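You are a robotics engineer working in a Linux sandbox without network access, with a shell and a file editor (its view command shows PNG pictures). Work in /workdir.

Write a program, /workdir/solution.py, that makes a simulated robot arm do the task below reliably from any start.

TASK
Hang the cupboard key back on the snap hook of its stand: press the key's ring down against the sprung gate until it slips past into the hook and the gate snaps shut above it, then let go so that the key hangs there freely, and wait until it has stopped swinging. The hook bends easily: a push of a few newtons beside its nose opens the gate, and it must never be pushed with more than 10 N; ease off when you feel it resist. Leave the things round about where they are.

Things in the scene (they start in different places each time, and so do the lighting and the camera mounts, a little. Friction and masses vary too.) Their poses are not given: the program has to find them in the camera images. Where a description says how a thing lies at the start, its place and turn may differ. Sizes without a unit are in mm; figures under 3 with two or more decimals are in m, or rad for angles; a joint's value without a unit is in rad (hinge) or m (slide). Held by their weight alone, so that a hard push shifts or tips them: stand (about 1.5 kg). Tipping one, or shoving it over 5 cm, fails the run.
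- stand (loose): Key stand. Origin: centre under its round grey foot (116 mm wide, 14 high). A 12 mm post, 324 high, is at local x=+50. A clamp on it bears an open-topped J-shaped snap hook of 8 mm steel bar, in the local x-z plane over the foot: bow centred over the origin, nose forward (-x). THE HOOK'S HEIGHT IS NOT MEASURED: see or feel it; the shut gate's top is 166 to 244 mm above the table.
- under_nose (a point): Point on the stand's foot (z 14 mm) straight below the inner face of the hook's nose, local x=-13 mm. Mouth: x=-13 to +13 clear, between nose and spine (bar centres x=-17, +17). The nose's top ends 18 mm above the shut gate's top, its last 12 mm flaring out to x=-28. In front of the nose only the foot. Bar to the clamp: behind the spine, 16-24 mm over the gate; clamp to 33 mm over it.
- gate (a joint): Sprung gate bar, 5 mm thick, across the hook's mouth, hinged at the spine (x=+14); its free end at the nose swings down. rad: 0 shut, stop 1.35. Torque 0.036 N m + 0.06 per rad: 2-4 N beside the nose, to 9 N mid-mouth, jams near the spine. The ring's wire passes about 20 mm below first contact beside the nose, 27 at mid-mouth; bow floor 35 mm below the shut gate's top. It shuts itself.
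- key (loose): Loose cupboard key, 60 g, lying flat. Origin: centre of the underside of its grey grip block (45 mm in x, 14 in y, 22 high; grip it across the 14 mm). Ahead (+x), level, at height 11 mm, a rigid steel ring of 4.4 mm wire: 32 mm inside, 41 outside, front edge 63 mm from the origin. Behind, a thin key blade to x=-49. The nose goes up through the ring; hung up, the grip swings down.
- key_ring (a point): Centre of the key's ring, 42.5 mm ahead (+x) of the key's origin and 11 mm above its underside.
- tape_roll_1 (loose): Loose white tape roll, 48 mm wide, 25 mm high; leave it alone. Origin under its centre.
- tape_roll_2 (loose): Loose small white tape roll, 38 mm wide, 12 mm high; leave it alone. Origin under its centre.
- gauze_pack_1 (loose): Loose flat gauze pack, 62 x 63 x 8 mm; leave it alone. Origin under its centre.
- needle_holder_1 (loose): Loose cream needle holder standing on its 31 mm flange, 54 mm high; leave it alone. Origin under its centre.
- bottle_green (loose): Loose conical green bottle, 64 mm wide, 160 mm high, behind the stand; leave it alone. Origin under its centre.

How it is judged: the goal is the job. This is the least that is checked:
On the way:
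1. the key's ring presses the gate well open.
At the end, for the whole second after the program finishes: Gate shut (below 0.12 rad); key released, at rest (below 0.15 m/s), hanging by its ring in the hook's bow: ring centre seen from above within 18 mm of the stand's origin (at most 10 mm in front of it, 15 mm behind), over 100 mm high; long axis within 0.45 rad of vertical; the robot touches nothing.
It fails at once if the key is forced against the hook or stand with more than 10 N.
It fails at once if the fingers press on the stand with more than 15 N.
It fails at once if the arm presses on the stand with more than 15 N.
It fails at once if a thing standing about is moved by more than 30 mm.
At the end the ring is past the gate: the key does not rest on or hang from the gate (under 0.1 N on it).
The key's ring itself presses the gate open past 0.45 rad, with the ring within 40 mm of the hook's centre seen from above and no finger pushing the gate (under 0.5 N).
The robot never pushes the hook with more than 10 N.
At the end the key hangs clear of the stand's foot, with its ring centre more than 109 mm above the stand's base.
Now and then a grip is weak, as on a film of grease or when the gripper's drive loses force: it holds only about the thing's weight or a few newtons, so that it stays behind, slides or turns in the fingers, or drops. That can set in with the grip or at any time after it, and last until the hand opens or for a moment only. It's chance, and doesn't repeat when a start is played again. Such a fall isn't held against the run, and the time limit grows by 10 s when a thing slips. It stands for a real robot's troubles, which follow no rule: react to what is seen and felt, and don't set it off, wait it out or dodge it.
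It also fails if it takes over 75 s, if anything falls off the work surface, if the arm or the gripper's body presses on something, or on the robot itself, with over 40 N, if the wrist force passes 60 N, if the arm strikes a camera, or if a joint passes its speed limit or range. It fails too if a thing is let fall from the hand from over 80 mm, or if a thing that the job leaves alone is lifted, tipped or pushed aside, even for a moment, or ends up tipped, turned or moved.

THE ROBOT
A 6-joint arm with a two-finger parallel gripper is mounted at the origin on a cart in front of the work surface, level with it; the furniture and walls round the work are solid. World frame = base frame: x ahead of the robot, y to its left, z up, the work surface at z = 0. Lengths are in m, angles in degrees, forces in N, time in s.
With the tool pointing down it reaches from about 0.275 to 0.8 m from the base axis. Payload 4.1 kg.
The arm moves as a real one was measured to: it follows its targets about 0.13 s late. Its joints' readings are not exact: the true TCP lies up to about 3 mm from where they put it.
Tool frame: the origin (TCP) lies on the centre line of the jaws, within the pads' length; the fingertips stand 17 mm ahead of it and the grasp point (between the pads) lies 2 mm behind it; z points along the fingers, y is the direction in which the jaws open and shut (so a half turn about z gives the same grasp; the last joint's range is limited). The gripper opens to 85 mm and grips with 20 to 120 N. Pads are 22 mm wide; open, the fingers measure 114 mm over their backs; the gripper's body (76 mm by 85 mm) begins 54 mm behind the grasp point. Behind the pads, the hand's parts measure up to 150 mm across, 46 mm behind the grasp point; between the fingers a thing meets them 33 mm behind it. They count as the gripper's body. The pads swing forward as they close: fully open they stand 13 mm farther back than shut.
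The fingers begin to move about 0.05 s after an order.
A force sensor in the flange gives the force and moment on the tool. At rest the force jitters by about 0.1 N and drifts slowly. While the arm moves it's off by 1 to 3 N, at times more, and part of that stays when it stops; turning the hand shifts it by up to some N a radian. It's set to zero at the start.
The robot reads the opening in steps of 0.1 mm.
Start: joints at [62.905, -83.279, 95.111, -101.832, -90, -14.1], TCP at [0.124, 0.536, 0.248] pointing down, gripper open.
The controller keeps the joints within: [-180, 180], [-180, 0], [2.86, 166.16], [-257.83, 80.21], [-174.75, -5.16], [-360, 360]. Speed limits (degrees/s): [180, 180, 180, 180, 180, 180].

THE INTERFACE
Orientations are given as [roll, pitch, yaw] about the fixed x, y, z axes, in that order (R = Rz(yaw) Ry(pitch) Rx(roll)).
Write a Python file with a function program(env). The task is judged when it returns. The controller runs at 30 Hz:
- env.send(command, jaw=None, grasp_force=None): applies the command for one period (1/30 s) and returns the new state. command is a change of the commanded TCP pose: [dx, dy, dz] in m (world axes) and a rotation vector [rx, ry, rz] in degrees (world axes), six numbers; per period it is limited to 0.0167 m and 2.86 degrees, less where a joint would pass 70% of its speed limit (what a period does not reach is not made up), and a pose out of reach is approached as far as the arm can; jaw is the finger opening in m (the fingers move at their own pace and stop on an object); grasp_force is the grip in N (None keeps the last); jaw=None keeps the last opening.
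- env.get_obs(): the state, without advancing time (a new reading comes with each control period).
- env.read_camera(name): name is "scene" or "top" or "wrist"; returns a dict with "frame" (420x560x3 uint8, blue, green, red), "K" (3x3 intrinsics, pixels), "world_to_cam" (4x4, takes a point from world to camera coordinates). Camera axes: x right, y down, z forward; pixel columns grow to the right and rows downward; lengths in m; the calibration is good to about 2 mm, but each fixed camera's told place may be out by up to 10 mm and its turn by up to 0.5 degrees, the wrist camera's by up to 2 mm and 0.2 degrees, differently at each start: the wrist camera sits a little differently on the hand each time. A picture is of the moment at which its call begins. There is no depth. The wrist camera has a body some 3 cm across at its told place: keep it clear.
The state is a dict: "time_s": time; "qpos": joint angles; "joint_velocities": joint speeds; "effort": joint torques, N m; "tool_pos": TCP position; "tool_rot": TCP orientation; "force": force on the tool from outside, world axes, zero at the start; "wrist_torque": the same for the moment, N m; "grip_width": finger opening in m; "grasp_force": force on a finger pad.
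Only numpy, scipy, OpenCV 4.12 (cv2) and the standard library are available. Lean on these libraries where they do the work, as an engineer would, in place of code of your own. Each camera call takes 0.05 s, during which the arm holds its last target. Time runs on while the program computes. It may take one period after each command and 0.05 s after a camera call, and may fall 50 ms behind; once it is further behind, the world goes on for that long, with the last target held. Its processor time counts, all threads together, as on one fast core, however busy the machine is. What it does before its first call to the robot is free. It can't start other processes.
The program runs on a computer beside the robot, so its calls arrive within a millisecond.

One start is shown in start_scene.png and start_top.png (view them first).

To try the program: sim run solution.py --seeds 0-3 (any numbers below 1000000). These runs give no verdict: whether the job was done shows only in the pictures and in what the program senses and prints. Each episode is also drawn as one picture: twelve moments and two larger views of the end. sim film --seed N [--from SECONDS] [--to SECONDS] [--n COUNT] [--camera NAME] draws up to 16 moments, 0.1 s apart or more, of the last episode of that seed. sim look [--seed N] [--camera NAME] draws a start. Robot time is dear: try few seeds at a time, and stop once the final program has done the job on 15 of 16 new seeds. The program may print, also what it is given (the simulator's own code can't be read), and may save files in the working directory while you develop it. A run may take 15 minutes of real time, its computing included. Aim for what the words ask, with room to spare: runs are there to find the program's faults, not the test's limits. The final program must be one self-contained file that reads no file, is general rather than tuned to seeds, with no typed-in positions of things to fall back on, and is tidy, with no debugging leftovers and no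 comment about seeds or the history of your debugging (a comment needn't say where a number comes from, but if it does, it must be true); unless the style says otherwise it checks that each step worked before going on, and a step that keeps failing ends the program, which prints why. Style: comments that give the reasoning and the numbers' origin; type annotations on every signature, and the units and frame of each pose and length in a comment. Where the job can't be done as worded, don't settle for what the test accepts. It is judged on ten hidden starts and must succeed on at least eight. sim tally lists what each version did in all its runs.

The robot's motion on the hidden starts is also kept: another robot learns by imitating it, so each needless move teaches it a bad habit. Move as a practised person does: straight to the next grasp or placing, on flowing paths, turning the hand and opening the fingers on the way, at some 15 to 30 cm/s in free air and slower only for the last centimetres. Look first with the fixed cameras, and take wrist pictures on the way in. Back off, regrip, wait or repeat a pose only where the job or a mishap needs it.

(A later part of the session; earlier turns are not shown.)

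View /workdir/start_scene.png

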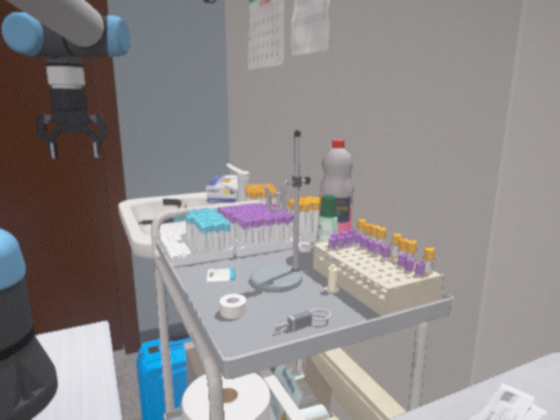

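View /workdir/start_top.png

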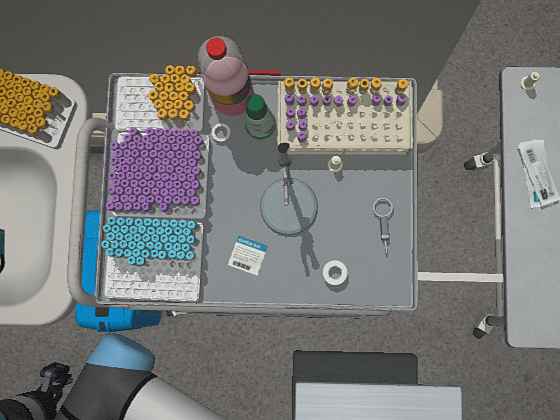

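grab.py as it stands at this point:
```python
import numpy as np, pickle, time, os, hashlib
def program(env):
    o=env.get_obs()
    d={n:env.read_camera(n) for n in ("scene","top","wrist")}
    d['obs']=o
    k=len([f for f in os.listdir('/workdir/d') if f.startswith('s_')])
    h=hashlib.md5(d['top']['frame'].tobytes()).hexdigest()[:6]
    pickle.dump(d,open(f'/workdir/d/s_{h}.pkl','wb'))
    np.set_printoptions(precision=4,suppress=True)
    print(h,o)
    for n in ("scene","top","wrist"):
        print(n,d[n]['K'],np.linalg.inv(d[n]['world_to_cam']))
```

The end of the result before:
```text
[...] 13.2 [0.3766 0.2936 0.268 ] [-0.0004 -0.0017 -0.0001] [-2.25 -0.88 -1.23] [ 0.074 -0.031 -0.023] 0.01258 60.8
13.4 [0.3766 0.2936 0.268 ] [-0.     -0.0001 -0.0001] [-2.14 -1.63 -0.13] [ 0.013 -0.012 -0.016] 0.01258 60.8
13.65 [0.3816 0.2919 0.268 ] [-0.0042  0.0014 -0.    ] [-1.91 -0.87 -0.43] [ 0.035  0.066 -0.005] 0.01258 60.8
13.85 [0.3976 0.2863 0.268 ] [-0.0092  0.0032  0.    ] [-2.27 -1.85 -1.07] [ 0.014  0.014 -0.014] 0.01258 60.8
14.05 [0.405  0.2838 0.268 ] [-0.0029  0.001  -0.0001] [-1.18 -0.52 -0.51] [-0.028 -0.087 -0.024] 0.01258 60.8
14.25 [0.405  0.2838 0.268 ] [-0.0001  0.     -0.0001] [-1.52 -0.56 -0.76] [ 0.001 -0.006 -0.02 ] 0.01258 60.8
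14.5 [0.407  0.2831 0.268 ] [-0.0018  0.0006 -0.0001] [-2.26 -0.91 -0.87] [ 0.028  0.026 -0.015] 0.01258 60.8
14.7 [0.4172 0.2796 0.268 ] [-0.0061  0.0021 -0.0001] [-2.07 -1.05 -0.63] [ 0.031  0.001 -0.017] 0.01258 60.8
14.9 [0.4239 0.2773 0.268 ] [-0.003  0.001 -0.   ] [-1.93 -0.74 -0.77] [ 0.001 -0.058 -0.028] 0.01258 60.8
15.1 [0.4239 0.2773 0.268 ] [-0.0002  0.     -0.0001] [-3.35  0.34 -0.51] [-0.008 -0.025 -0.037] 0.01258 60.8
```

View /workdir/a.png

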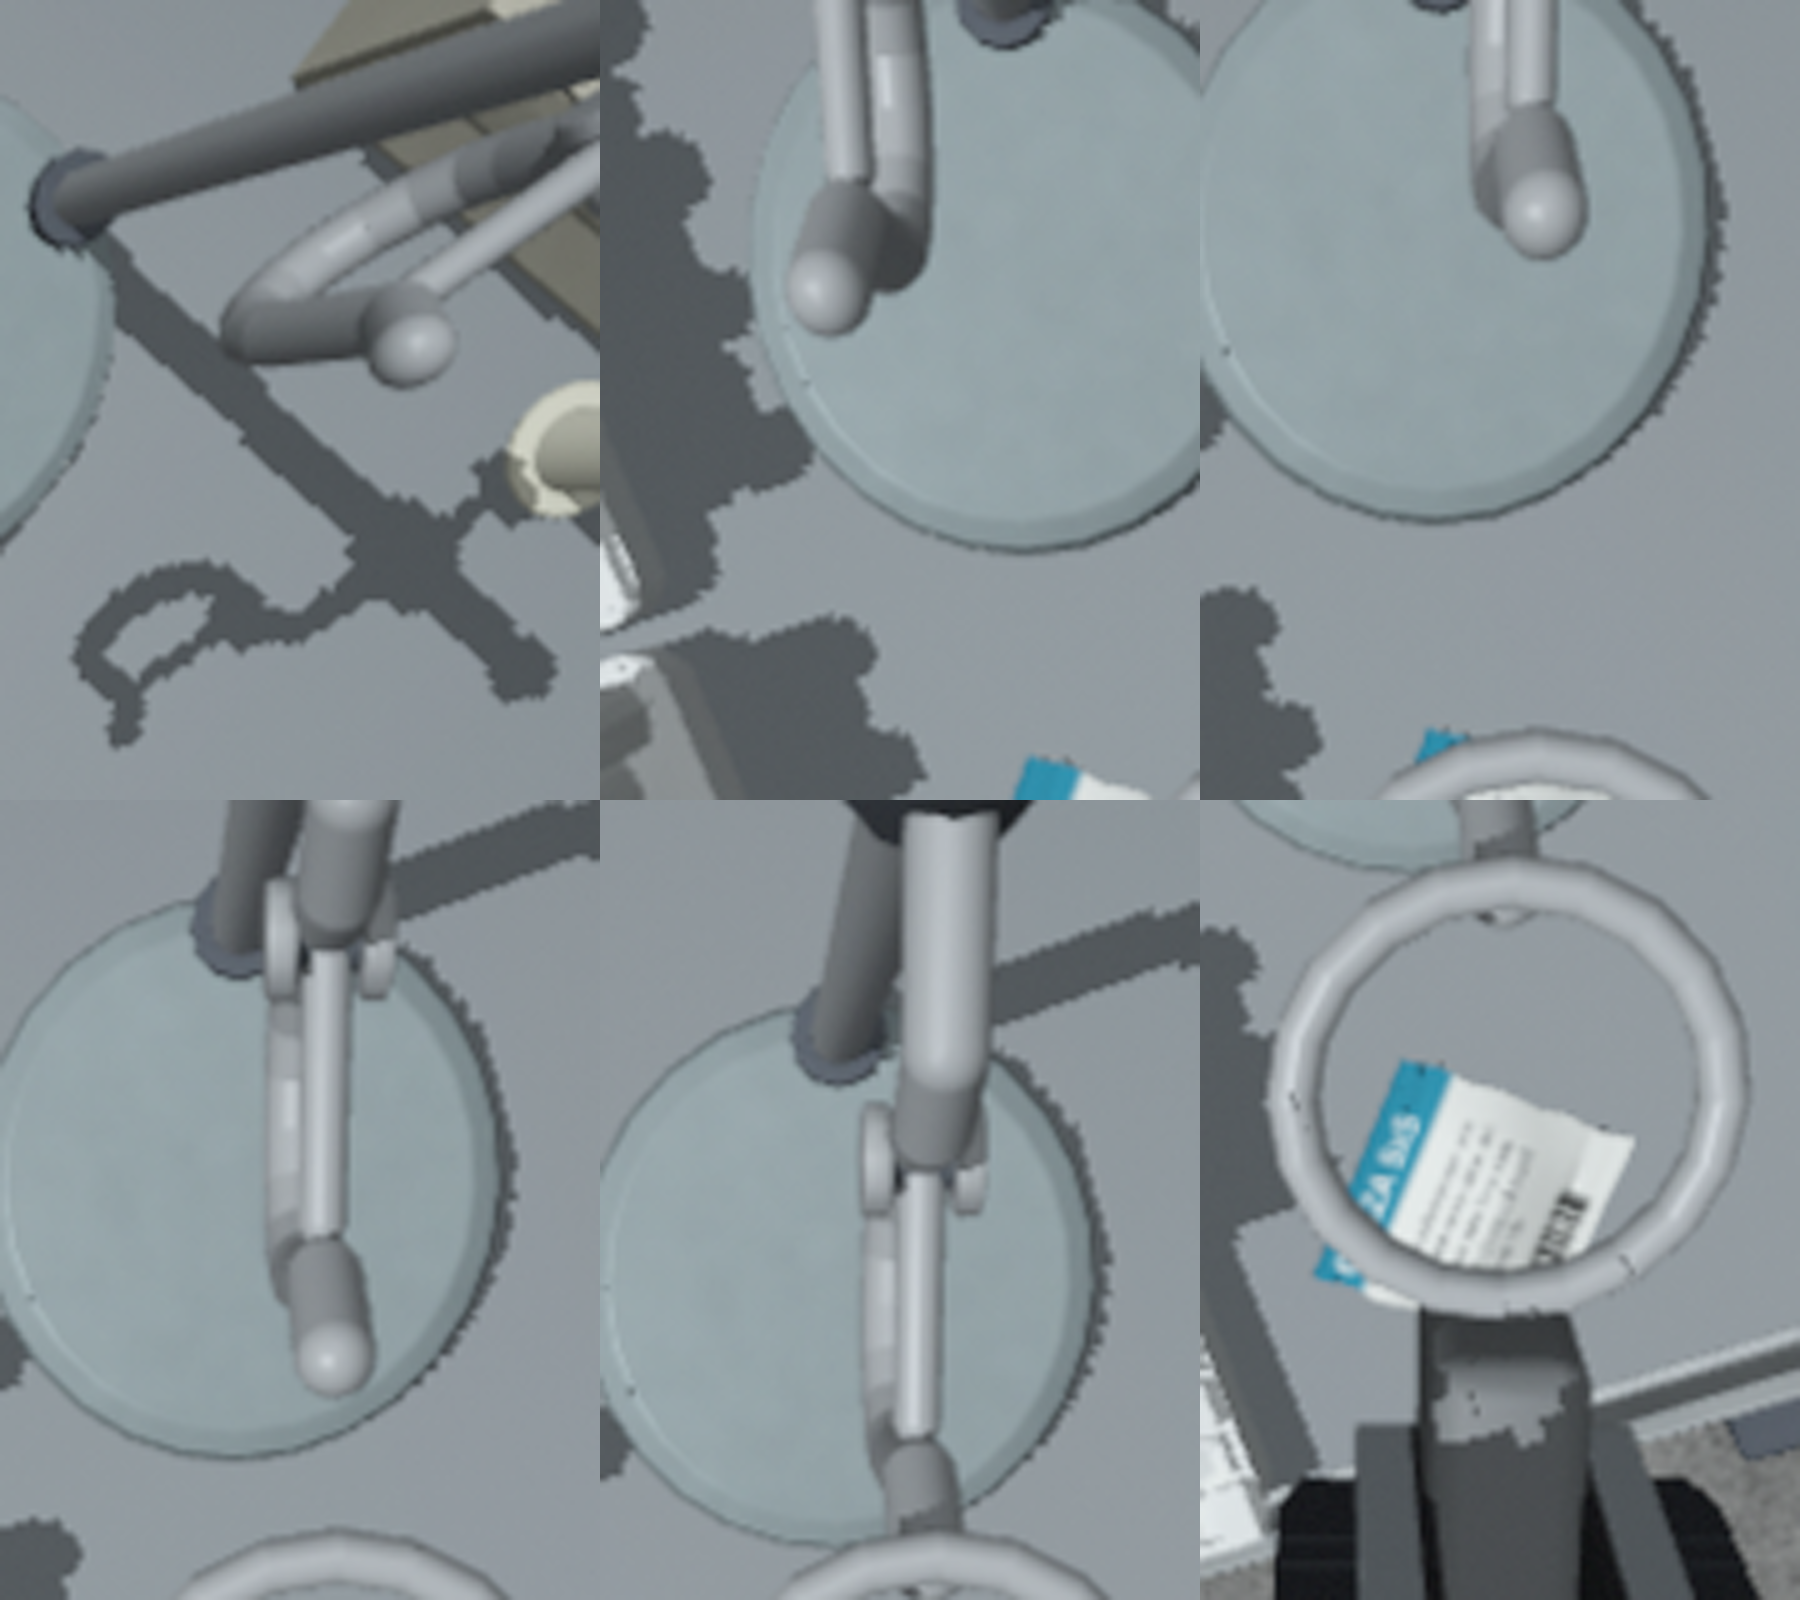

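```bash
cd /workdir; sim run grab.py --seeds 12-29 | grep -c ran; python3 -c "
import numpy as np,pickle
np.set_printoptions(precision=4,suppress=True)
def fk(q):
  T=np.eye(4);L=[]
  for t,d,a,al in zip(np.radians(q),[.1625,0,0,.1333,.0997,.0996],[0,-.425,-.3922,0,0,0],[90,0,0,90,-90,0]):
    al=np.radians(al);c,s=np.cos(t),np.sin(t)
    T=T@np.array([[c,-s*np.cos(al),s*np.sin(al),a*c],[s,c*np.cos(al),-c*np.sin(al),a*s],[0,np.sin(al),np.cos(al),d],[0,0,0,1]]);L.append(T[:3,3]*[-1,-1,1])
  return np.array(L)
d=pickle.load(open('d/ex.pkl','rb'))
for o in (d['log'][0],d['pics'][4][0],d['pics'][-1][0]): print(o['qpos'],fk(o['qpos']),o['tool_pos'],o['tool_rot'])
"
```

View /workdir/pics/film_13_2.png

```text
18
[  62.9046  -83.2794   95.1115 -101.8316  -90.0002  -14.1003] [[-0.     -0.      0.1625]
 [ 0.0227  0.0443  0.5846]
 [ 0.1975  0.386   0.5042]
 [ 0.0788  0.4467  0.5042]
 [ 0.1242  0.5355  0.5042]
 [ 0.1242  0.5355  0.4046]] [0.1237 0.5359 0.2483] [179.9999   0.0005  77.0048]
[ -16.6696  -72.6705  120.8849 -138.2125  -90.0002  -10.6694] [[-0.     -0.      0.1625]
 [ 0.1213 -0.0363  0.5682]
 [ 0.3716 -0.1113  0.2758]
 [ 0.4099  0.0164  0.2758]
 [ 0.5054 -0.0122  0.2758]
 [ 0.5054 -0.0122  0.1762]] [ 0.5057 -0.0116  0.02  ] [-179.9999    0.0019   -6.0002]
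[ 17.8529 -89.7692  99.1123 -99.3337 -90.0002  36.854 ] [[-0.     -0.      0.1625]
 [ 0.0016  0.0005  0.5875]
 [ 0.37    0.1192  0.5238]
 [ 0.3291  0.246   0.5238]
 [ 0.424   0.2766  0.5238]
 [ 0.424   0.2766  0.4242]] [0.4239 0.2773 0.2679] [179.9942   0.0074 -19.0011]
```

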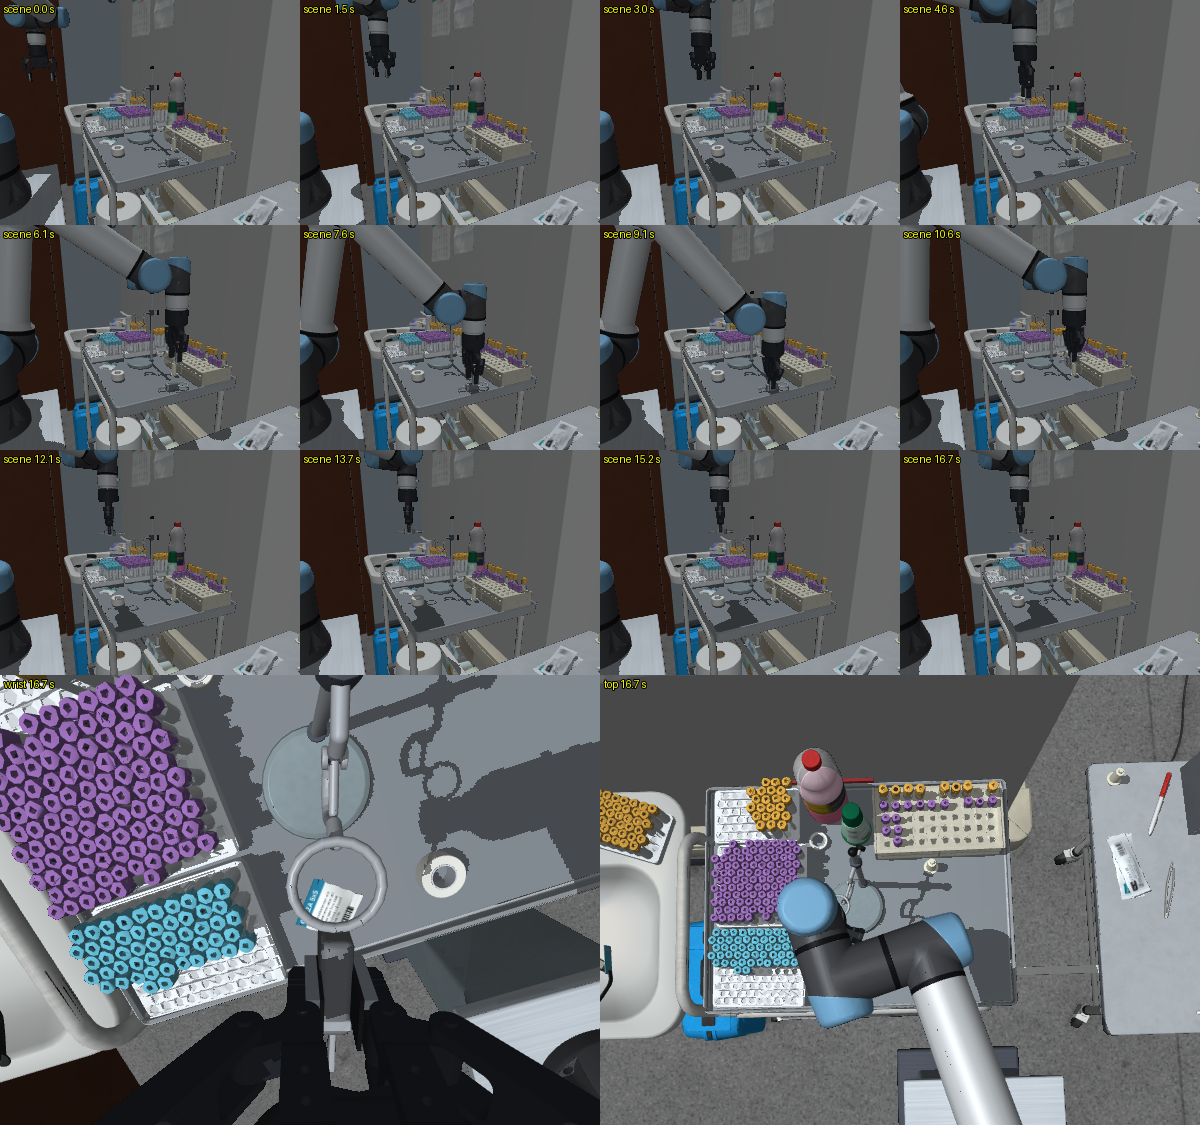

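```bash
cd /workdir; cat > p1_vision.py <<'E'
"""Hang the cupboard key on the snap hook of its stand.

The fixed cameras give the key's and the stand's rough poses. Wrist pictures taken on
the way refine them, and measure how the key sits in the fingers. The ring is then
lowered over the hook's nose and pressed through the gate, watching the wrist moment.

Units: metres, radians, newtons and seconds, unless a name or comment says otherwise.
Frames: world = robot base, z up from the table; tool = TCP, z along the fingers, x
towards the wrist camera; hook = the stand's axes, origin raised to the shut gate's
top; ring = the key's axes, origin moved to the ring's centre.
"""
from __future__ import annotations

from dataclasses import dataclass
from typing import Any, Callable

import cv2
import numpy as np
from scipy import ndimage
from scipy.spatial.transform import Rotation

Array = np.ndarray
MM = 1e-3

# Sizes from the task's description, in m.
FOOT_RADIUS = 58 * MM
FOOT_HEIGHT = 14 * MM
POST_X = 50 * MM  # stand frame
POST_HEIGHT = 324 * MM
GATE_HEIGHTS = (166 * MM, 244 * MM)  # above the table
CLAMP_OVER_GATE = 20 * MM  # middle of the bar that leads to the clamp
RING_RADIUS = 18.2 * MM  # to the wire's centre line
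WIRE_RADIUS = 2.2 * MM
RING_AHEAD = 42.5 * MM  # from the middle of the grip block
RING_HEIGHT = 11 * MM  # above the table when the key lies flat

# The part of the world (x from, x to, y from, y to, in m) that the plan views cover:
# the cart's top with a margin.
SEARCH_AREA = (0.27, 0.70, -0.10, 0.42)


class Failure(Exception):
    """A step that cannot be put right; the message says why."""


# ------------------------------------------------------------------ geometry


def pose(position: Array, yaw: Array | float = 0.0, pitch: Array | float = 0.0) -> Array:
    """4x4 pose(s) at position (m), turned by Rz(yaw) Ry(pitch); pitch > 0 dips +x."""
    position = np.asarray(position, float)
    result = np.zeros(position.shape[:-1] + (4, 4))
    cy, sy, cp, sp = np.cos(yaw), np.sin(yaw), np.cos(pitch), np.sin(pitch)
    rows = ((cy * cp, -sy, cy * sp), (sy * cp, cy, sy * sp), (-sp, 0.0, cp))
    for i, row in enumerate(rows):
        for j, value in enumerate(row):
            result[..., i, j] = value
    result[..., :3, 3] = position
    result[..., 3, 3] = 1.0
    return result


def transform(frame: Array, points: Array) -> Array:
    """Points (n x 3, m) given in frame(s), expressed in the frame's parent."""
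    return points @ frame[..., :3, :3].swapaxes(-1, -2) + frame[..., None, :3, 3]


def unit(vectors: Array) -> Array:
    return vectors / np.maximum(np.linalg.norm(vectors, axis=-1, keepdims=True), 1e-12)


def heading(yaw: float) -> Array:
    """Level unit vector at this yaw, world axes."""
    return np.array([np.cos(yaw), np.sin(yaw), 0.0])


def wrap(angle: float) -> float:
    return (angle + np.pi) % (2 * np.pi) - np.pi


def grid(*axes: Array) -> Array:
    """All combinations of the axes' values, one per row."""
    return np.stack(np.meshgrid(*axes, indexing="ij"), -1).reshape(-1, len(axes))


def bar(corners_mm: Array | list, radius_mm: float, step_mm: float = 1.5) -> Array:
    """A round bar along a polyline, as rows (centre xyz, tangent xyz, radius) in m."""
    corners = np.asarray(corners_mm, float)
    rows = []
    for a, b in zip(corners[:-1], corners[1:]):
        count = max(1, round(np.linalg.norm(b - a) / step_mm))
        for t in (np.arange(count) + 0.5) / count:
            rows.append(np.r_[(a + t * (b - a)) * MM, unit(b - a), radius_mm * MM])
    return np.array(rows)


def arc(radius_mm: float, start: float, stop: float, count: int) -> tuple[Array, Array]:
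    """The two coordinates (mm) of count points on a circular arc."""
    angles = np.linspace(start, stop, count)
    return radius_mm * np.cos(angles), radius_mm * np.sin(angles)


# ------------------------------------------------------------------ shape models

# Hook frame, mm. The nose ends in a ball of the bar's radius, 18 high and 28 forward.
NOSE_BALL = np.array([-24.0, 0.0, 14.0])
_bow_x, _bow_z = arc(17, np.pi, 2 * np.pi, 13)
HOOK_BARS = np.vstack([
    bar([NOSE_BALL, (-17, 0, 2)], 4, 1.0),
    bar([(-17, 0, 2), (-17, 0, -22)], 4, 3.0),
    bar(np.c_[_bow_x, 0 * _bow_x, _bow_z - 22], 4, 3.0),
    bar([(17, 0, -22), (17, 0, 14), (23, 0, 20), (38, 0, 20)], 4, 2.0),
    bar([(-11, 0, -2.5), (10, 0, -2.5)], 2.5),  # the shut gate
])

# Ring frame, mm: the ring, the long upper edges of the grip block, and the blade.
_ring_x, _ring_y = arc(RING_RADIUS / MM, 0, 2 * np.pi, 49)
RING_BARS = bar(np.c_[_ring_x, _ring_y, 0 * _ring_x], WIRE_RADIUS / MM, 5.0)
BLOCK_BARS = np.vstack([bar([(-24, y, 9), (-60, y, 9)], 2, 3.0) for y in (-5, 5)])


# ------------------------------------------------------------------ pictures


class Picture:
    """One camera frame with its calibration."""

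    def __init__(self, shot: dict[str, Array]) -> None:
        self.frame = shot["frame"]
        self.matrix = shot["K"] @ shot["world_to_cam"][:3]
        self.eye = np.linalg.inv(shot["world_to_cam"])[:3, 3]  # world, m

    def project(self, points: Array) -> Array:
        """Pixel (column, row) of world points (m)."""
        image = points @ self.matrix[:, :3].T + self.matrix[:, 3]
        return image[..., :2] / np.maximum(image[..., 2:], 1e-6)

    def plan(self, height: float) -> Array:
        """SEARCH_AREA at this height (m), 1 mm a pixel; rows run along x, columns y."""
        x0, x1, y0, y1 = SEARCH_AREA
        to_world = np.array([[0, MM, x0], [MM, 0, y0], [0, 0, height], [0, 0, 1]])
        size = (round((y1 - y0) / MM), round((x1 - x0) / MM))
        return cv2.warpPerspective(self.frame, self.matrix @ to_world, size,
                                   flags=cv2.INTER_CUBIC | cv2.WARP_INVERSE_MAP,
                                   borderMode=cv2.BORDER_REPLICATE)

    def log_brightness(self, blur_px: float) -> Array:
        value = self.frame.max(-1).astype(np.float32)
        return np.log(cv2.GaussianBlur(value, (0, 0), blur_px) + 1)


def sample(image: Array, pixels: Array) -> Array:
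    """Interpolated values at (column, row) positions."""
    return ndimage.map_coordinates(image, [pixels[..., 1], pixels[..., 0]], order=1,
                                   mode="nearest")


# ------------------------------------------------------------------ rough search
# Everything here is grey on grey under changing light, so the search goes by the
# direction of edges and ridges, not by colour. A direction field holds, per pixel,
# strength (0..1) times (cos, sin) of twice the angle of the edge's or ridge's normal.


def edge_field(plan: Array) -> Array:
    smooth = cv2.GaussianBlur(np.log(plan.astype(np.float32) + 10), (0, 0), 0.8)
    dx, dy = (cv2.Sobel(smooth, -1, *order, scale=1 / 8) for order in ((0, 1), (1, 0)))
    xx, yy, xy = (cv2.transform(p, np.full((1, 3), 1 / 3)) for p in (dx * dx, dy * dy, dx * dy))
    return np.stack([xx - yy, 2 * xy]) / (xx + yy + 0.02**2)  # 2 % a mm counts half


def ridge_field(plan: Array) -> Array:
    """Thin bright lines: the ring's wire is one, its shadow is not."""
    grey = np.log(cv2.cvtColor(plan, cv2.COLOR_BGR2GRAY).astype(np.float32) + 10)
    smooth = cv2.GaussianBlur(grey, (0, 0), 1.0)
    xx, yy, xy = (cv2.Sobel(smooth, -1, *order, scale=1 / 4)
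                  for order in ((0, 2), (2, 0), (1, 1)))
    spread = np.hypot(xx - yy, 2 * xy) + 1e-9
    bend = np.maximum(spread - xx - yy, 0) / 2
    strength = bend**2 / (bend**2 + 0.015**2)
    return np.stack([yy - xx, -2 * xy]) * strength / spread


def circle_score(field: Array, radius_mm: float) -> Array:
    """How well (-1..1) the field follows a circle of this radius round each pixel."""
    reach = int(radius_mm) + 3
    x, y = np.mgrid[-reach:reach + 1, -reach:reach + 1].astype(np.float32)
    weight = np.exp(-(np.hypot(x, y) - radius_mm) ** 2)
    weight /= weight.sum()
    angle = 2 * np.arctan2(y, x)
    return (cv2.filter2D(field[0], -1, weight * np.cos(angle))
            + cv2.filter2D(field[1], -1, weight * np.sin(angle)))


def plan_to_world(cell: Array, height: float) -> Array:
    return np.array([SEARCH_AREA[0] + cell[0] * MM, SEARCH_AREA[2] + cell[1] * MM, height])


def find_key(picture: Picture) -> tuple[Array, float]:
    """The lying key as (ring x, y, z, yaw; world), and a score from 0 to 1.

    A tape roll also makes a ring, so each ring found must have the grip block's two
    straight sides and the blade next to it, and all of it must be colourless.
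    """
    plan = picture.plan(RING_HEIGHT)
    edges, ridges = edge_field(plan), ridge_field(plan)
    saturation = cv2.blur(cv2.cvtColor(plan, cv2.COLOR_BGR2HSV)[..., 1], (5, 5))
    rings = circle_score(ridges, RING_RADIUS / MM)
    peaks = np.argwhere(rings == cv2.dilate(rings, np.ones((9, 9), np.uint8)))
    peaks = peaks[np.argsort(-rings[tuple(peaks.T)])[:6]]
    yaws = np.radians(np.arange(0, 360, 2.0))
    turns = pose(np.zeros((len(yaws), 3)), yaws)

    def pixels(along_mm: Array, across_mm: tuple[float, ...]) -> Array:
        points = transform(turns, grid(along_mm, across_mm, [0.0]))[..., :2]
        return (peaks[:, None, None] + points)[..., ::-1]

    def lengthwise(field: Array, where: Array) -> Array:
        return -(sample(field[0], where).mean(-1) * np.cos(2 * yaws)
                 + sample(field[1], where).mean(-1) * np.sin(2 * yaws))

    block = np.arange(-60, -22, 4.0)
    sides = np.minimum(*(lengthwise(edges, pixels(block, (y,))) for y in (-7, 7)))
    blade = lengthwise(ridges, pixels(np.arange(-88, -68, 4.0), (0,)))
    grey = sample(saturation, pixels(block, (-12, 0, 12))).mean(-1) < 60
    scores = rings[tuple(peaks.T)][:, None] * np.maximum(0.7 * sides + 0.3 * blade, 0) * grey
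    best, turn = np.unravel_index(scores.argmax(), scores.shape)
    return np.r_[plan_to_world(peaks[best], RING_HEIGHT), yaws[turn]], float(scores.max())


def find_hook(top: Picture, scene: Picture) -> Array:
    """The hook frame as (x, y, z, yaw; world), good to some 15 mm sideways, 3 in height."""
    rim_height = FOOT_HEIGHT - 3 * MM  # the rim is chamfered
    rims = circle_score(edge_field(top.plan(rim_height)), FOOT_RADIUS / MM - 0.5)
    if rims.max() < 0.3:
        raise Failure("the stand's foot is not to be seen from above")
    centre = plan_to_world(np.unravel_index(rims.argmax(), rims.shape), 0.0)

    # The post's black cap is the darkest spot on the circle where it can be.
    yaws = np.radians(np.arange(-180, 180))
    caps = transform(pose(np.tile(centre, (len(yaws), 1)), yaws),
                     np.array([[POST_X, 0, POST_HEIGHT - 2 * MM]]))[:, 0]
    best = sample(top.log_brightness(2.0), top.project(caps)).argmin()
    yaw, cap = yaws[best], caps[best]

    # From the side, measure down from the cap to the dark clamp and its black knob;
    # going by the cap cancels the error in that camera's told pose.
    brightness = scene.log_brightness(1.2)
    shifts = grid(*[np.arange(-15, 15.1, 0.5)] * 2)  # pixels
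    shift = shifts[sample(brightness, scene.project(cap) + shifts).argmin()]
    gates = np.arange(GATE_HEIGHTS[0] - 5 * MM, GATE_HEIGHTS[1] + 5 * MM, 0.5 * MM)

    def along_post(behind_mm: float, above_mm: float) -> Array:
        points = np.tile(cap + behind_mm * MM * heading(yaw), (len(gates), 1))
        points[:, 2] = gates + CLAMP_OVER_GATE + above_mm * MM
        return sample(brightness, scene.project(points) + shift)

    clamp = np.mean([along_post(*p) for p in grid((-5, 0, 5), (-5, 0, 5))], axis=0)
    contrast = clamp - (along_post(0, 18) + along_post(0, -18)) / 2 + 0.3 * along_post(28, 0)
    return np.r_[centre[:2], gates[contrast.argmin()], yaw]


# ------------------------------------------------------------------ fitting outlines


class Outline:
    """A model's outline in one picture, scored by oriented chamfer matching."""

    BINS = 8  # edge directions told apart

    def __init__(self, picture: Picture, frame: Array, bars: Array,
                 ball_mm: Array | None = None, margin_px: int = 60,
                 hidden: Callable[[Array], Array] | None = None) -> None:
        """frame is the model's expected world pose; hidden masks pixels not to use."""
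        self.picture = picture
        eye = transform(np.linalg.inv(frame), picture.eye[None])[0]
        centres, tangents, radii = bars[:, :3], bars[:, 3:6], bars[:, 6:]
        sideways = unit(np.cross(tangents, centres - eye)) * radii
        points = np.vstack([centres + sideways, centres - sideways])
        tangents = np.vstack([tangents, tangents])
        if ball_mm is not None:
            sight = unit(ball_mm * MM - eye)
            first = unit(np.cross(sight, (0, 1, 0)))
            outward = np.column_stack(arc(1, 0, 2 * np.pi, 33))[1:] @ [first, np.cross(sight, first)]
            points = np.vstack([points, ball_mm * MM + outward * radii[0]])
            tangents = np.vstack([tangents, np.cross(sight, outward)])

        # Drop the points whose line of sight passes through another part of the model.
        rays = unit(points - eye)
        depth = rays @ (centres - eye).T
        miss = np.sum((centres - eye) ** 2, axis=1) - depth**2
        nearer = depth < np.linalg.norm(points - eye, axis=1)[:, None] + radii.T
        keep = ~np.any(nearer & (miss < (0.9 * radii.T) ** 2), axis=1)
        pixels = picture.project(transform(frame, points))
        size = np.array(picture.frame.shape[1::-1])
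        keep &= np.all((pixels > 3) & (pixels < size - 3), axis=1)
        if hidden is not None:
            keep &= ~hidden(pixels)
        self.points = points[keep]  # model frame, m
        if not keep.any():
            raise Failure("what is looked for lies outside the wrist camera's view")
        pixels = pixels[keep]
        along = picture.project(transform(frame, self.points + 0.1 * MM * tangents[keep])) - pixels
        self.bins = np.round(np.arctan2(along[:, 0], -along[:, 1]) / np.pi * self.BINS).astype(int) % self.BINS

        self.corner = np.maximum(pixels.min(0) - margin_px, 0).astype(int)
        far = np.minimum(pixels.max(0) + margin_px, size).astype(int)
        self.distances = self._edge_distances(
            picture.frame[self.corner[1]:far[1], self.corner[0]:far[0]])

    @classmethod
    def _edge_distances(cls, patch: Array) -> Array:
        """Per direction, each pixel's distance to the nearest edge of that direction."""
        smooth = cv2.GaussianBlur(patch.astype(np.float32), (0, 0), 0.7)
        dx, dy = (cv2.Sobel(smooth, -1, *order, scale=8) for order in ((1, 0), (0, 1)))
        strongest = (dx * dx + dy * dy).argmax(-1)[..., None]
        dx, dy = (np.take_along_axis(d, strongest, -1)[..., 0] for d in (dx, dy))
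        # Thresholds: 1.5 and 3 grey levels a pixel (Sobel's gain is 8, times the scale).
        edges = cv2.Canny(dx.astype(np.int16), dy.astype(np.int16), 96, 192, L2gradient=True) > 0
        rows, columns = np.nonzero(edges)
        direction = np.arctan2(dy[edges], dx[edges]) / np.pi * cls.BINS
        result = np.empty((cls.BINS,) + edges.shape, np.float32)
        for k in range(cls.BINS):
            near = np.abs((direction - k + cls.BINS / 2) % cls.BINS - cls.BINS / 2) < 1.0
            blank = np.ones(edges.shape, np.uint8)
            blank[rows[near], columns[near]] = 0
            result[k] = np.minimum(cv2.distanceTransform(blank, cv2.DIST_L2, 3), 50)
        return result

    def score(self, frames: Array, tolerance_px: float, stride: int = 1) -> Array:
        """For each world pose, the share (0..1) of the outline that lies on edges."""
        cameras = (self.picture.matrix @ frames).astype(np.float32)
        points = np.c_[self.points, np.ones(len(self.points))][::stride].astype(np.float32)
        image = (cameras.reshape(-1, 4) @ points.T).reshape(len(frames), 3, -1)
        _, height, width = self.distances.shape
        column = np.clip(image[:, 0] / image[:, 2] - float(self.corner[0]), 0, width - 1)
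        row = np.clip(image[:, 1] / image[:, 2] - float(self.corner[1]), 0, height - 1)
        row += (self.bins[::stride] * height).astype(np.float32)
        distance = cv2.remap(self.distances.reshape(-1, width), column, row, cv2.INTER_LINEAR)
        return np.mean(1 / (1 + (distance / tolerance_px) ** 2), axis=1)


def best_fit(outlines: list[Outline], to_frames: Callable[[Array], Array], starts: Array,
             spread: Array) -> tuple[Array, float]:
    """The parameters that lay the outlines on their pictures' edges, and their score.

    The best few of starts are each improved by the cross-entropy method, which needs
    no gradients and scores its trials in batches: fast enough to run while moving.
    """
    def score(trials: Array, tolerance_px: float, stride: int = 1) -> Array:
        frames = to_frames(trials)
        return np.mean([o.score(frames, tolerance_px, stride) for o in outlines], axis=0)

    rough = score(starts, 3.0, 3)
    noise = np.random.default_rng(0).standard_normal((7, 120, len(spread)))
    results = []
    for _ in range(2):
        centre, root = starts[rough.argmax()], np.diag(spread)
        rough[np.all(np.abs(starts - centre) <= 2.5 * spread, axis=1)] = 0
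        for draw, tolerance_px in zip(noise, np.geomspace(2.5, 1.2, len(noise))):
            trials = centre + draw @ root.T
            elite = trials[np.argsort(-score(trials, tolerance_px))[:15]]
            root = np.linalg.cholesky((elite - centre).T @ (elite - centre) / len(elite))
            centre = elite.mean(0)
        results.append((centre, float(score(centre[None], 1.5)[0])))
    return max(results, key=lambda result: result[1])


def level_frames(rows: Array) -> Array:
    """World poses from rows of (x, y, z, yaw)."""
    return pose(rows[..., :3], rows[..., 3])

E
cat > t1.py <<'E'
from p1_vision import *
import pickle,glob,os,time
np.set_printoptions(precision=3,suppress=True)
T=[];R=[]
for n,f in enumerate(sorted(glob.glob('d/s_*.pkl'),key=os.path.getmtime)):
    d=pickle.load(open(f,'rb'));t=time.time();top=Picture(d['top']);h=find_hook(top,Picture(d['scene']));k,s=find_key(top)
    print(n,round(time.time()-t,2),h[:3],round(np.degrees(h[3])),k[:2],round(np.degrees(k[3])),round(s,2));R.append((h,k))
    im=d['top']['frame'].copy()
    for P in(np.r_[h[:2],.011],k[:3],k[:3]-.06*heading(k[3]),np.r_[h[:2],.322]+.05*heading(h[3])):
        cv2.circle(im,tuple((top.project(P)+.5).astype(int)),2,(0,0,255),-1)
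    T.append(cv2.resize(im[100:320,190:430],None,fx=1.35,fy=1.35))
cv2.imwrite('a.png',np.vstack([np.hstack(T[i:i+6]) for i in range(0,30,6)]))
pickle.dump(R,open('d/R.pkl','wb'))
E
python3 t1.py
```

View /workdir/a.png

```text
0 0.07 [0.513 0.282 0.195] 17 [0.417 0.175] 182 0.56
1 0.07 [0.46  0.057 0.22 ] 7 [0.47  0.164] 156 0.66
2 0.06 [0.508 0.248 0.218] -18 [ 0.559 -0.016] 352 0.42
3 0.06 [0.487 0.186 0.18 ] 4 [0.498 0.025] 8 0.28
4 0.06 [0.513 0.216 0.176] -12 [0.502 0.09 ] 8 0.41
5 0.06 [0.517 0.262 0.177] 12 [0.51  0.042] 310 0.44
6 0.06 [0.49  0.167 0.248] -3 [ 0.468 -0.004] 4 0.44
7 0.06 [0.473 0.147 0.194] -13 [0.467 0.017] 162 0.46
8 0.06 [0.5   0.255 0.238] 13 [0.502 0.032] 328 0.48
9 0.06 [0.538 0.229 0.211] -5 [0.512 0.105] 24 0.43
10 0.06 [0.488 0.262 0.174] 9 [0.451 0.087] 120 0.64
11 0.06 [0.431 0.177 0.183] -22 [0.444 0.038] 224 0.39
12 0.06 [0.466 0.139 0.178] 11 [ 0.508 -0.001] 0 0.47
13 0.06 [0.501 0.276 0.197] -19 [0.502 0.156] 350 0.34
14 0.06 [0.536 0.261 0.215] -23 [0.426 0.189] 104 0.44
15 0.06 [0.499 0.248 0.176] -18 [0.432 0.072] 218 0.6
16 0.06 [0.502 0.245 0.234] -3 [0.487 0.045] 60 0.42
17 0.06 [0.446 0.187 0.246] -22 [0.526 0.033] 316 0.29
18 0.06 [0.45  0.197 0.194] -21 [0.493 0.035] 252 0.44
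19 0.06 [0.521 0.207 0.221] -7 [0.442 0.094] 108 0.48
20 0.06 [0.497 0.194 0.18 ] -2 [0.441 0.069] 194 0.31
21 0.06 [0.502 0.155 0.218] -21 [0.488 0.025] 314 0.47
22 0.06 [0.504 0.157 0.222] -18 [0.429 0.03 ] 176 0.5
23 0.06 [0.479 0.239 0.207] 6 [0.497 0.022] 46 0.52
24 0.06 [0.463 0.228 0.216] -1 [0.478 0.094] 122 0.43
25 0.06 [0.464 0.172 0.172] -6 [0.445 0.06 ] 50 0.29
26 0.06 [0.509 0.24  0.235] 7 [0.432 0.08 ] 170 0.31
27 0.06 [0.529 0.22  0.244] -3 [0.506 0.   ] 292 0.43
28 0.06 [0.545 0.275 0.174] -27 [0.522 0.022] 282 0.35
29 0.06 [0.512 0.242 0.181] -11 [0.498 0.018] 288 0.41
```

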